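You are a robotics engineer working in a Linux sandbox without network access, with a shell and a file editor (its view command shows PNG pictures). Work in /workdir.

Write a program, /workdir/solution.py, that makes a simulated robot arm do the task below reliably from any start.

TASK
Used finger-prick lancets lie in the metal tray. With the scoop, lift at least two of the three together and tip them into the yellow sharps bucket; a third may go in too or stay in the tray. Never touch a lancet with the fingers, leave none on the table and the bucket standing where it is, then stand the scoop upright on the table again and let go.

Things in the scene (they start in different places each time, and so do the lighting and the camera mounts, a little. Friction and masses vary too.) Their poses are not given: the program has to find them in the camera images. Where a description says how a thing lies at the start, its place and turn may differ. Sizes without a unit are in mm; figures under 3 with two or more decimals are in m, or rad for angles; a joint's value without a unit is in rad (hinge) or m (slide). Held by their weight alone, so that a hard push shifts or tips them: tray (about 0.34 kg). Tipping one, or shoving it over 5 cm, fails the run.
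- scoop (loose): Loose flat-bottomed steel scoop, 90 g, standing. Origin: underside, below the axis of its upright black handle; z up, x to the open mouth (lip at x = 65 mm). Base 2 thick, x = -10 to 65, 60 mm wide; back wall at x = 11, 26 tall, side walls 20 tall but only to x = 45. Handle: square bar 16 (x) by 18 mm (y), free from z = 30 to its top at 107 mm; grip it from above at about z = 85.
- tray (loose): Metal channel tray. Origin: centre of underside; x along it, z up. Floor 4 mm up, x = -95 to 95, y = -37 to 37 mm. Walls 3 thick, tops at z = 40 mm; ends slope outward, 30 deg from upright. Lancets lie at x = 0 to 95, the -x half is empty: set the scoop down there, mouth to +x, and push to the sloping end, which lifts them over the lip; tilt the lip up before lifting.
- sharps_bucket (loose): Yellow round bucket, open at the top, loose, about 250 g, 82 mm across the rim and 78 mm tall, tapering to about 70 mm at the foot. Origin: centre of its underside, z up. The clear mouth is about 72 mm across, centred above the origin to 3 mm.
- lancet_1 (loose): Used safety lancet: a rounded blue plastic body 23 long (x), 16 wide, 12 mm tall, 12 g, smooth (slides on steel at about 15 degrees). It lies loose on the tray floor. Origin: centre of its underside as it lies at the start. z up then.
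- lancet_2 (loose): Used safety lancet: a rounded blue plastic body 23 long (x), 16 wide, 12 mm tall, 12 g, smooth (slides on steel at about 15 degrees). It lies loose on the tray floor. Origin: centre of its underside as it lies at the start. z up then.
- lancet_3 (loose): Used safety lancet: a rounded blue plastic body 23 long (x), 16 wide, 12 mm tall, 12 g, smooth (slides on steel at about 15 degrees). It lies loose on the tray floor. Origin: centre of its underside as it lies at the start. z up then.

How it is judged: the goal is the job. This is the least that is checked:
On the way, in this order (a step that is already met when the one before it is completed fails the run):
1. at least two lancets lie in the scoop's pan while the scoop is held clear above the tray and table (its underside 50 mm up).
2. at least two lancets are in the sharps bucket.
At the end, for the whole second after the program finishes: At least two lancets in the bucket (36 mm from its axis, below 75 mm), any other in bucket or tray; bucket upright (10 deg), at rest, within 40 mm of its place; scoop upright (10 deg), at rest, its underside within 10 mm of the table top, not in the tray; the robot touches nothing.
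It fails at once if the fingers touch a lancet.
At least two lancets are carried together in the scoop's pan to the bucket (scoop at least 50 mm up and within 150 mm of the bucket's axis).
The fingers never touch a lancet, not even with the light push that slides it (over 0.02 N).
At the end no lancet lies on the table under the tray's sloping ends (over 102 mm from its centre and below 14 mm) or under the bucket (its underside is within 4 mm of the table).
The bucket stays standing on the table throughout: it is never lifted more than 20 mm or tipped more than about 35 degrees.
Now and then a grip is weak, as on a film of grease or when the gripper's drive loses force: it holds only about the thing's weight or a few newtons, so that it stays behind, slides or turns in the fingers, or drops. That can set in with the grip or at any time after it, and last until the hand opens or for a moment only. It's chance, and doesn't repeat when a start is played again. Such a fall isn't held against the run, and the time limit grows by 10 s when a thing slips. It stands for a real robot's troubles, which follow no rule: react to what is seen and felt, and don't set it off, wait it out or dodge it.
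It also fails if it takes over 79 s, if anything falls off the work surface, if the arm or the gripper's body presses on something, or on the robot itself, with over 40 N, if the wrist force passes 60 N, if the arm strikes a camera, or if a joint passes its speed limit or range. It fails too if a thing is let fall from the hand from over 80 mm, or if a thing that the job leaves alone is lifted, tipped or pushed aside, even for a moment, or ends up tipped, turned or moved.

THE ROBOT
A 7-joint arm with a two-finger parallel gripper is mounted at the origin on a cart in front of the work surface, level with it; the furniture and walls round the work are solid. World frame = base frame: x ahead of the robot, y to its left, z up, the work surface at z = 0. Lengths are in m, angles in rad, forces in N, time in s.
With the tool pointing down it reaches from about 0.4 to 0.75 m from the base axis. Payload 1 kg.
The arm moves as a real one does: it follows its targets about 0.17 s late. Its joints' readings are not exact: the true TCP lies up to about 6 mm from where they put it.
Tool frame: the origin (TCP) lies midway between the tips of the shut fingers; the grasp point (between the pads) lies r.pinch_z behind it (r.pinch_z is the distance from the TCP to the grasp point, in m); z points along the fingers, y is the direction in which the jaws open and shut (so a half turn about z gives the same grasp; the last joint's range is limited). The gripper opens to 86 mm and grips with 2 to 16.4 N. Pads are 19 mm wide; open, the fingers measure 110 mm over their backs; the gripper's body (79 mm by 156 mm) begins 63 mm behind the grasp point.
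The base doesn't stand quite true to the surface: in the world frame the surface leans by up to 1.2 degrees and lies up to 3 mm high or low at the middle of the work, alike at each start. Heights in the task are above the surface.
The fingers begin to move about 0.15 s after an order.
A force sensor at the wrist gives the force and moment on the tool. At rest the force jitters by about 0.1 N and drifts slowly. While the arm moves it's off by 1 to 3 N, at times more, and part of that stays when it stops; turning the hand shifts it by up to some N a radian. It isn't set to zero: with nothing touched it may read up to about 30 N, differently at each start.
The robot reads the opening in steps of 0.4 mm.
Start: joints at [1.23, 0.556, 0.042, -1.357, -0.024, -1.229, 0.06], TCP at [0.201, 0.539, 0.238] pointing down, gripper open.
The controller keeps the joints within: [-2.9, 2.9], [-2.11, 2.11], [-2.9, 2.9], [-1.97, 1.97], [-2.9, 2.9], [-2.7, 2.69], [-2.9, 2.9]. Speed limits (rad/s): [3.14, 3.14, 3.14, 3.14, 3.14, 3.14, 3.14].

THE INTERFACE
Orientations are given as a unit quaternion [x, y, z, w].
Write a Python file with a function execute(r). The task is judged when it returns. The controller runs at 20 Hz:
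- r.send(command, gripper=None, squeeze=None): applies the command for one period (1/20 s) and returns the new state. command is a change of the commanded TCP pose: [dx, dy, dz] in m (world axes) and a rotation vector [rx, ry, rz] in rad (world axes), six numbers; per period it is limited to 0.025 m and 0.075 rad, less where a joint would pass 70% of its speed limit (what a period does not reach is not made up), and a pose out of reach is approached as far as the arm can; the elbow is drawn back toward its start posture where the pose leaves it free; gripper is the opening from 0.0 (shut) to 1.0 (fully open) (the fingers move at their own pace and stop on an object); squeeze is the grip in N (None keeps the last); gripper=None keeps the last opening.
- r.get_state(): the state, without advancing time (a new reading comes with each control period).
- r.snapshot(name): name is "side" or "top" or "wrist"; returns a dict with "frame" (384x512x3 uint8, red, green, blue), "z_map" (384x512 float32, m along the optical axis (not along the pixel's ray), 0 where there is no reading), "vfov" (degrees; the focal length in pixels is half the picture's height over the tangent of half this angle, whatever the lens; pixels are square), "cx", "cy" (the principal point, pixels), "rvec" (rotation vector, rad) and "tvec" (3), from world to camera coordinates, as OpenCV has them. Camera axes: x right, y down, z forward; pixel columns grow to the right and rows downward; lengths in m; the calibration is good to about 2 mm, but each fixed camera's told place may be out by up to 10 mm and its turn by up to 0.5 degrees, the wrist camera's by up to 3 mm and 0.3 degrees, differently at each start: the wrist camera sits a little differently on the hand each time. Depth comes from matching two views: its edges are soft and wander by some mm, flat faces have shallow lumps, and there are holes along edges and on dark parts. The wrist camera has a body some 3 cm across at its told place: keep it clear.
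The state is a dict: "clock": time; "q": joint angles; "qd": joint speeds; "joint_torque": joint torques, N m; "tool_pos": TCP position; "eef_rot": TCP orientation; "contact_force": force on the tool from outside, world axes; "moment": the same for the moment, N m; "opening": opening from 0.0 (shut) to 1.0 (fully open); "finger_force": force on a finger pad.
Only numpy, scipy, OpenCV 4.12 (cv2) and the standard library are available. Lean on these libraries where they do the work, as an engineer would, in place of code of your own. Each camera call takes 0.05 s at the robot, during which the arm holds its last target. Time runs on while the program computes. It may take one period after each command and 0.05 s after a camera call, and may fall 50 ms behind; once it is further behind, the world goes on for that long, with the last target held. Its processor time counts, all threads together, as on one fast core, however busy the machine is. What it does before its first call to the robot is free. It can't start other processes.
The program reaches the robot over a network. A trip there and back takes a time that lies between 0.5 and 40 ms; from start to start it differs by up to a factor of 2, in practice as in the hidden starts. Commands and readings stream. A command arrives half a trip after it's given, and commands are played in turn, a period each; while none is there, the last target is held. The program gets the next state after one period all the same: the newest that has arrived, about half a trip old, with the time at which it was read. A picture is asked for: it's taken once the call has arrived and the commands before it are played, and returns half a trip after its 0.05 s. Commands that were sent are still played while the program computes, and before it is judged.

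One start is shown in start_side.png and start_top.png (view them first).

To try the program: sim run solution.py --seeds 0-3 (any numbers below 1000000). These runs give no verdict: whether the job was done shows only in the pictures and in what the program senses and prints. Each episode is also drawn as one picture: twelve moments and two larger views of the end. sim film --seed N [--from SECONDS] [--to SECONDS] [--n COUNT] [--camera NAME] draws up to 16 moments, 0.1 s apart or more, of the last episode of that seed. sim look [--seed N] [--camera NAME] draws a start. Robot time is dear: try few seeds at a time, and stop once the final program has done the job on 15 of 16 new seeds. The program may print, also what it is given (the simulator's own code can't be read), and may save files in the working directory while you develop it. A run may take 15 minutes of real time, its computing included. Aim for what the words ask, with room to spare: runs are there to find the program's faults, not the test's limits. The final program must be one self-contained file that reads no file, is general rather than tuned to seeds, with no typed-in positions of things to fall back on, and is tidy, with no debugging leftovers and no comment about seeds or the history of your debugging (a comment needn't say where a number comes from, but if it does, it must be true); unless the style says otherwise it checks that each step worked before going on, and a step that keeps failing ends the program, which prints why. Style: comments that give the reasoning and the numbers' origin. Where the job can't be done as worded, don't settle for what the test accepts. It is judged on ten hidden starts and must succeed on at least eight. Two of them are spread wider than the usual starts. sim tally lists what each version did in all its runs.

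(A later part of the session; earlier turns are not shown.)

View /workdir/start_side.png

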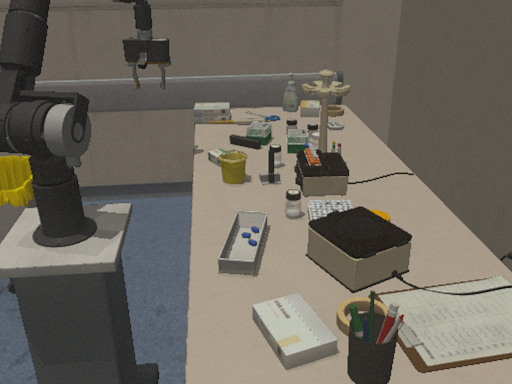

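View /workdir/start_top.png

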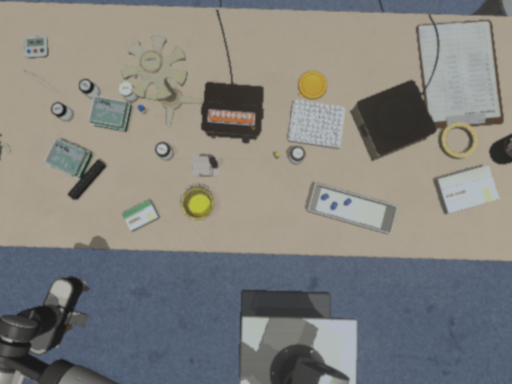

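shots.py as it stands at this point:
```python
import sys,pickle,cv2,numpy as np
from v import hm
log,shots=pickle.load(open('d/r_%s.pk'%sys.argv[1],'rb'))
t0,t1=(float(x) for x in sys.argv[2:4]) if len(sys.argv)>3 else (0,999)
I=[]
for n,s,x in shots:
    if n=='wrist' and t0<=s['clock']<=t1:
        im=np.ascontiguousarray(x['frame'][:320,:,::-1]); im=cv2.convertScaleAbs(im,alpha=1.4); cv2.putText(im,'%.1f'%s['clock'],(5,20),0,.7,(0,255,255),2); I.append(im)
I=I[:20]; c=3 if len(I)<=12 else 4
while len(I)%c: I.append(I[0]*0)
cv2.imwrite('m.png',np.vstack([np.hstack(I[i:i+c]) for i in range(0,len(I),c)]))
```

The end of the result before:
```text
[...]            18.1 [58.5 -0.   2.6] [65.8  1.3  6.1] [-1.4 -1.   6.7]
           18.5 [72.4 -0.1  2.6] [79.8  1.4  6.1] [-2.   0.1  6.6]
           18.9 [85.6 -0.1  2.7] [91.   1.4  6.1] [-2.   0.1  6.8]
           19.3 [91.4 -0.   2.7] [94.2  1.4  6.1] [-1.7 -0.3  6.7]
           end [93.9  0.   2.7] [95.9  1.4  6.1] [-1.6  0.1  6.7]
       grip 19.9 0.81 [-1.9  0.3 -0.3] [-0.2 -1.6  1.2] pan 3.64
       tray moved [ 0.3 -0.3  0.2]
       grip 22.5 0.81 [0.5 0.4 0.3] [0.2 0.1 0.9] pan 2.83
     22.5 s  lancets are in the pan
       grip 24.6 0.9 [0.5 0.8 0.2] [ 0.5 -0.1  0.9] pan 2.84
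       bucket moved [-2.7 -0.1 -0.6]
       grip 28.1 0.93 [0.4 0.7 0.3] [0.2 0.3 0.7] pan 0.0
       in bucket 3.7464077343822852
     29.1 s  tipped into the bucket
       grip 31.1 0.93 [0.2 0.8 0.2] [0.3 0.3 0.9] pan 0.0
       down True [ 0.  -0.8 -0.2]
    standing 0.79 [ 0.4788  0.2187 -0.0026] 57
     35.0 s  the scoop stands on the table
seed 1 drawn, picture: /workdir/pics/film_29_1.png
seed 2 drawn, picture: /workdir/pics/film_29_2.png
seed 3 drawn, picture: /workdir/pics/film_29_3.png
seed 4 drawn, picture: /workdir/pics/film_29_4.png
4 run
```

```bash
cd /workdir; python3 shots.py 0696cc59; python3 -c "
import pickle,numpy as np
log,_=pickle.load(open('d/r_0696cc59.pk','rb'))
for s in log[100:215:3]: print(round(s['clock'],2),s['tool_pos'].round(4),s['q'].round(2),round(s['opening']*86,1),round(s['finger_force'],1),s['contact_force'].round(1))
log,_=pickle.load(open('d/r_0696cc05.pk','rb'))
for s in log:
  if 12<s['clock']<16.2: print(round(s['clock'],2),(s['tool_pos']*1000).round(1),s['contact_force'].round(1))
"
```

View /workdir/m.png

View /workdir/pics/film_29_2.png

```text
5.4 [0.4093 0.0897 0.1647] [ 0.44  0.4  -0.21 -1.89  0.11 -0.85  0.27] 85.9 0.0 [ -1.3  -3.1 -17.3]
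5.55 [0.3932 0.132  0.1644] [ 0.54  0.39 -0.2  -1.91  0.1  -0.85  0.35] 85.9 0.0 [ -1.8  -4.2 -17.1]
5.7 [0.3794 0.1675 0.1641] [ 0.62  0.39 -0.19 -1.91  0.09 -0.85  0.41] 85.9 0.0 [ -0.4  -4.3 -17.3]
5.85 [0.3689 0.1916 0.1635] [ 0.67  0.39 -0.18 -1.91  0.09 -0.85  0.46] 85.9 0.0 [ -1.5  -4.8 -17.2]
6.0 [0.3644 0.2009 0.1633] [ 0.7   0.39 -0.17 -1.91  0.09 -0.85  0.48] 85.9 0.0 [ -1.   -4.6 -17.5]
6.15 [0.3636 0.2026 0.1633] [ 0.7   0.39 -0.17 -1.91  0.09 -0.85  0.49] 85.9 0.0 [ -1.   -4.5 -17.5]
6.41 [0.3647 0.2043 0.1639] [ 0.7   0.39 -0.17 -1.91  0.08 -0.85  0.49] 85.9 0.0 [ -0.7  -5.  -17.5]
6.56 [0.3645 0.2046 0.163 ] [ 0.7   0.39 -0.17 -1.91  0.08 -0.85  0.49] 81.9 0.0 [ -0.5  -5.1 -17.5]
6.71 [0.3636 0.2064 0.1607] [ 0.71  0.4  -0.17 -1.91  0.09 -0.84  0.52] 57.4 0.0 [ -0.2  -4.2 -18. ]
6.86 [0.3644 0.2057 0.1568] [ 0.72  0.41 -0.19 -1.91  0.1  -0.83  0.59] 41.1 0.0 [ -0.3  -4.5 -16.7]
7.01 [0.3651 0.2055 0.151 ] [ 0.74  0.43 -0.22 -1.91  0.12 -0.82  0.69] 40.1 0.0 [ -0.4  -4.7 -17. ]
7.16 [0.3659 0.2049 0.144 ] [ 0.76  0.45 -0.25 -1.91  0.15 -0.8   0.81] 40.1 0.0 [ -0.2  -4.7 -16.4]
7.31 [0.3663 0.2041 0.1363] [ 0.78  0.48 -0.29 -1.91  0.18 -0.78  0.93] 40.1 0.0 [ -0.9  -4.7 -16.9]
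7.46 [0.3671 0.2035 0.1292] [ 0.81  0.5  -0.32 -1.9   0.21 -0.76  1.04] 40.1 0.0 [ -0.7  -4.9 -17.3]
7.61 [0.3677 0.203  0.1231] [ 0.82  0.52 -0.35 -1.9   0.24 -0.75  1.14] 40.1 0.0 [ -0.6  -4.9 -16.2]
7.76 [0.3682 0.2026 0.1188] [ 0.83  0.54 -0.37 -1.9   0.26 -0.74  1.2 ] 40.1 0.0 [ -1.7  -4.4 -17.6]
7.91 [0.3695 0.2021 0.1167] [ 0.84  0.55 -0.38 -1.9   0.27 -0.73  1.23] 40.1 0.0 [ -1.8  -5.  -16.8]
8.06 [0.3732 0.2045 0.1088] [ 0.84  0.56 -0.38 -1.9   0.29 -0.71  1.23] 40.1 0.0 [ -1.   -3.4 -15.9]
8.21 [0.3725 0.1997 0.0908] [ 0.83  0.6  -0.37 -1.92  0.31 -0.66  1.2 ] 40.1 0.0 [ -1.4  -5.1 -17.5]
8.36 [0.3712 0.1999 0.0743] [ 0.82  0.63 -0.36 -1.93  0.34 -0.63  1.18] 40.1 0.0 [ -1.5  -4.5 -17.8]
8.51 [0.3714 0.1998 0.069 ] [ 0.82  0.64 -0.36 -1.93  0.35 -0.62  1.17] 40.1 0.0 [ -0.9  -4.7 -17.5]
8.66 [0.3715 0.2    0.0683] [ 0.81  0.64 -0.36 -1.93  0.35 -0.61  1.17] 36.1 0.0 [ -0.9  -4.7 -17.4]
8.81 [0.3714 0.2001 0.068 ] [ 0.81  0.64 -0.36 -1.94  0.35 -0.61  1.17] 15.9 16.4 [ -0.9  -4.8 -17.1]
8.96 [0.3715 0.2001 0.068 ] [ 0.81  0.64 -0.36 -1.94  0.35 -0.61  1.17] 15.9 16.4 [ -0.8  -4.5 -16.4]
9.11 [0.3715 0.2001 0.068 ] [ 0.81  0.64 -0.36 -1.93  0.35 -0.61  1.17] 15.9 16.4 [ -0.9  -4.4 -15.6]
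9.26 [0.3715 0.2001 0.068 ] [ 0.81  0.64 -0.36 -1.93  0.35 -0.61  1.17] 15.9 16.4 [ -0.8  -4.1 -14.6]
9.51 [0.3715 0.2    0.068 ] [ 0.81  0.64 -0.36 -1.94  0.35 -0.61  1.17] 15.9 16.4 [ -0.7  -4.1 -14.1]
9.66 [0.3671 0.1988 0.0688] [ 0.81  0.64 -0.36 -1.94  0.35 -0.63  1.17] 15.9 16.4 [  0.1  -4.8 -18.6]
9.81 [0.3679 0.1983 0.075 ] [ 0.82  0.63 -0.37 -1.93  0.34 -0.64  1.18] 15.9 16.4 [ -0.7  -4.9 -18.9]
10.07 [0.37   0.1995 0.0789] [ 0.82  0.62 -0.37 -1.93  0.34 -0.64  1.18] 15.9 16.4 [ -1.1  -4.7 -18.6]
10.22 [0.3698 0.1994 0.0853] [ 0.83  0.61 -0.38 -1.92  0.33 -0.66  1.19] 15.9 16.4 [ -1.1  -4.8 -19.1]
10.37 [0.3706 0.1998 0.1035] [ 0.85  0.58 -0.4  -1.91  0.31 -0.7   1.2 ] 15.9 16.4 [ -1.2  -5.1 -18.7]
10.52 [0.3708 0.2001 0.1269] [ 0.86  0.54 -0.42 -1.88  0.29 -0.76  1.22] 15.9 16.4 [ -0.6  -4.  -18.7]
10.67 [0.3711 0.2003 0.1476] [ 0.88  0.51 -0.44 -1.86  0.27 -0.81  1.24] 15.9 16.4 [ -0.6  -4.1 -18.8]
10.82 [0.3712 0.1996 0.1569] [ 0.88  0.49 -0.44 -1.85  0.26 -0.84  1.25] 15.9 16.4 [ -0.8  -4.6 -18.2]
10.97 [0.375  0.1917 0.1604] [ 0.86  0.48 -0.44 -1.85  0.26 -0.84  1.2 ] 15.9 16.4 [ -0.6  -2.4 -18. ]
11.12 [0.3796 0.1629 0.1615] [ 0.8   0.47 -0.44 -1.88  0.26 -0.83  1.09] 15.9 16.4 [ -2.8  -3.  -18.3]
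11.27 [0.3867 0.1221 0.1624] [ 0.7   0.44 -0.44 -1.9   0.25 -0.81  0.91] 15.9 16.4 [ -1.4  -3.3 -18.9]
11.42 [0.3951 0.0728 0.1631] [ 0.56  0.43 -0.43 -1.92  0.26 -0.81  0.69] 15.9 16.4 [  0.   -4.  -17.7]
12.06 [521.6 -90.  123.2] [  1.1 -11.5  -6.2]
12.11 [521.7 -90.3 123.1] [  1.1 -11.6  -6.4]
12.16 [521.9 -91.  122.5] [  1.3 -11.2  -6. ]
12.21 [522.4 -91.8 120.8] [  1.2 -12.3  -5. ]
12.26 [522.5 -90.7 117.5] [  1.4 -11.4  -5.7]
12.31 [522.1 -88.3 113.2] [  1.5 -11.3  -6. ]
12.36 [522.  -86.6 108.3] [  1.4 -11.4  -6.2]
12.41 [521.7 -85.6 103.2] [  0.9 -11.8  -5.3]
12.46 [521.2 -84.4  98. ] [  1.  -11.3  -5.7]
12.51 [520.7 -82.9  93.1] [  0.4 -11.1  -5. ]
12.56 [520.4 -81.3  89.2] [  1.4 -11.1  -6.2]
12.61 [520.1 -80.3  86.5] [  1.  -10.5  -6.5]
12.66 [520.1 -80.7  85.1] [  0.8 -10.9  -6. ]
12.71 [520.3 -82.   84.8] [  0.9 -11.7  -5.5]
12.76 [520.4 -83.   84.8] [  0.6 -11.6  -5.6]
12.81 [520.4 -83.4  84.7] [  0.8 -11.3  -6.1]
12.86 [520.4 -83.3  84.6] [  0.8 -11.3  -6.2]
12.91 [520.4 -83.2  84.5] [  1.1 -11.2  -6.2]
12.96 [520.3 -83.3  84.5] [  1.1 -11.2  -6.1]
13.01 [520.2 -83.4  84.4] [  0.9 -11.6  -6.1]
13.06 [520.2 -83.4  84.4] [  0.9 -11.4  -6.1]
13.11 [520.1 -83.4  84.4] [  1.  -11.2  -6. ]
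13.16 [520.1 -83.5  84.3] [  0.8 -11.4  -6.1]
13.21 [520.1 -83.6  84.3] [  1.  -11.4  -5.8]
13.26 [520.1 -83.7  84.2] [  1.  -11.2  -6.1]
13.31 [520.1 -83.8  84. ] [  1.2 -11.2  -6. ]
13.36 [520.  -83.7  83.5] [  1.3 -11.3  -6. ]
13.41 [519.7 -83.8  83.1] [  1.  -11.6  -6.3]
13.46 [519.7 -83.9  82.8] [  1.2 -11.4  -5.9]
13.51 [519.7 -84.   82.6] [  1.1 -11.2  -5.7]
13.56 [519.7 -84.   82.3] [  1.2 -11.3  -5.8]
13.61 [519.7 -84.   82.1] [  1.3 -11.5  -6.1]
13.66 [519.7 -84.2  81.8] [  1.3 -11.4  -6. ]
13.71 [519.6 -84.2  81.6] [  1.1 -11.3  -6.2]
13.76 [519.6 -84.2  81.3] [  1.2 -11.4  -6. ]
13.81 [519.7 -83.9  81. ] [  1.4 -11.6  -6.4]
13.86 [519.8 -83.3  80.6] [  1.3 -11.2  -6.7]
13.91 [520.  -82.6  80.2] [  1.2 -11.3  -6.4]
13.96 [520.1 -82.3  79.9] [  0.9 -11.   -6.3]
14.01 [520.1 -82.3  79.5] [  1.2 -11.3  -6.3]
14.06 [520.1 -82.5  79.2] [  1.1 -11.3  -6.3]
14.11 [520.1 -82.7  78.9] [  1.  -11.4  -5.4]
14.16 [520.1 -82.9  78.9] [  0.9 -11.   -4.4]
14.21 [520.2 -83.   78.8] [  0.6 -11.2  -3.3]
14.26 [520.2 -83.1  78.7] [  0.4 -11.3  -2.4]
14.31 [520.2 -83.2  78.6] [  0.5 -11.1  -1.8]
14.36 [520.2 -83.2  78.6] [  0.2 -11.3  -1.1]
14.41 [520.2 -83.2  78.6] [  0.3 -11.3  -0.5]
14.46 [520.1 -83.4  78.4] [  0.5 -11.2   0.2]
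14.51 [519.9 -83.5  78.4] [  0.8 -11.6   1.2]
14.56 [519.9 -83.4  78.4] [  1.  -12.7   2.4]
14.61 [519.8 -82.9  78.4] [  1.4 -13.2   3.2]
14.66 [519.5 -81.4  77.9] [  1.7 -13.4   3.4]
14.71 [518.9 -79.4  77.4] [  1.6 -12.9   3.8]
14.76 [518.3 -77.5  77. ] [  1.8 -13.    3.5]
14.81 [517.7 -75.9  76.8] [  1.6 -13.5   4. ]
14.86 [517.2 -74.2  77. ] [  1.6 -13.4   3.9]
14.91 [516.6 -72.1  76.9] [  1.4 -13.2   3.5]
14.96 [516.  -70.   76.9] [  1.1 -13.4   2.6]
15.01 [515.5 -68.   77. ] [  1.5 -13.7   2.5]
15.06 [514.8 -66.1  77. ] [  1.5 -12.7   1.9]
15.11 [514.2 -64.1  77.1] [  1.2 -13.6   1.6]
15.16 [513.6 -62.1  77.1] [  1.2 -12.9   1. ]
15.21 [513.1 -60.1  77.1] [  1.  -13.   -0.1]
15.26 [512.5 -58.1  77.2] [  1.3 -12.2  -0.4]
15.31 [511.9 -56.2  77.2] [  1.  -12.3  -0.8]
15.36 [511.4 -54.2  77.2] [  1.5 -12.9  -0.5]
15.41 [510.8 -52.5  77.3] [  1.8 -12.4  -1.3]
15.46 [509.8 -50.9  77.6] [  1.4 -12.3  -3.4]
15.51 [508.4 -48.8  77.7] [  1.4 -11.5  -4.7]
15.56 [507.5 -46.6  77.9] [  1.  -11.8  -6.1]
15.61 [506.9 -44.5  78.2] [  0.8 -11.6  -6.8]
15.66 [506.9 -42.7  78.8] [  0.7 -11.2  -6.6]
15.71 [507.1 -41.1  79.4] [  0.7 -11.6  -6.5]
15.76 [507.1 -39.4  79.8] [  1.1 -11.1  -6.7]
15.81 [506.9 -37.7  80. ] [  1.3 -11.4  -6.7]
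15.86 [506.6 -35.9  80.1] [  0.6 -11.6  -6.4]
15.91 [506.3 -34.2  80.2] [  1.  -11.4  -6.6]
15.96 [506.  -32.6  80.2] [  1.  -11.7  -6. ]
16.01 [505.7 -30.9  80.2] [  1.1 -12.1  -6.1]
16.06 [505.3 -29.3  80.1] [  0.9 -12.2  -6.7]
16.11 [504.8 -27.6  80.1] [  0.7 -12.3  -6.4]
16.16 [504.3 -26.   80. ] [  1.  -11.3  -6.2]
```

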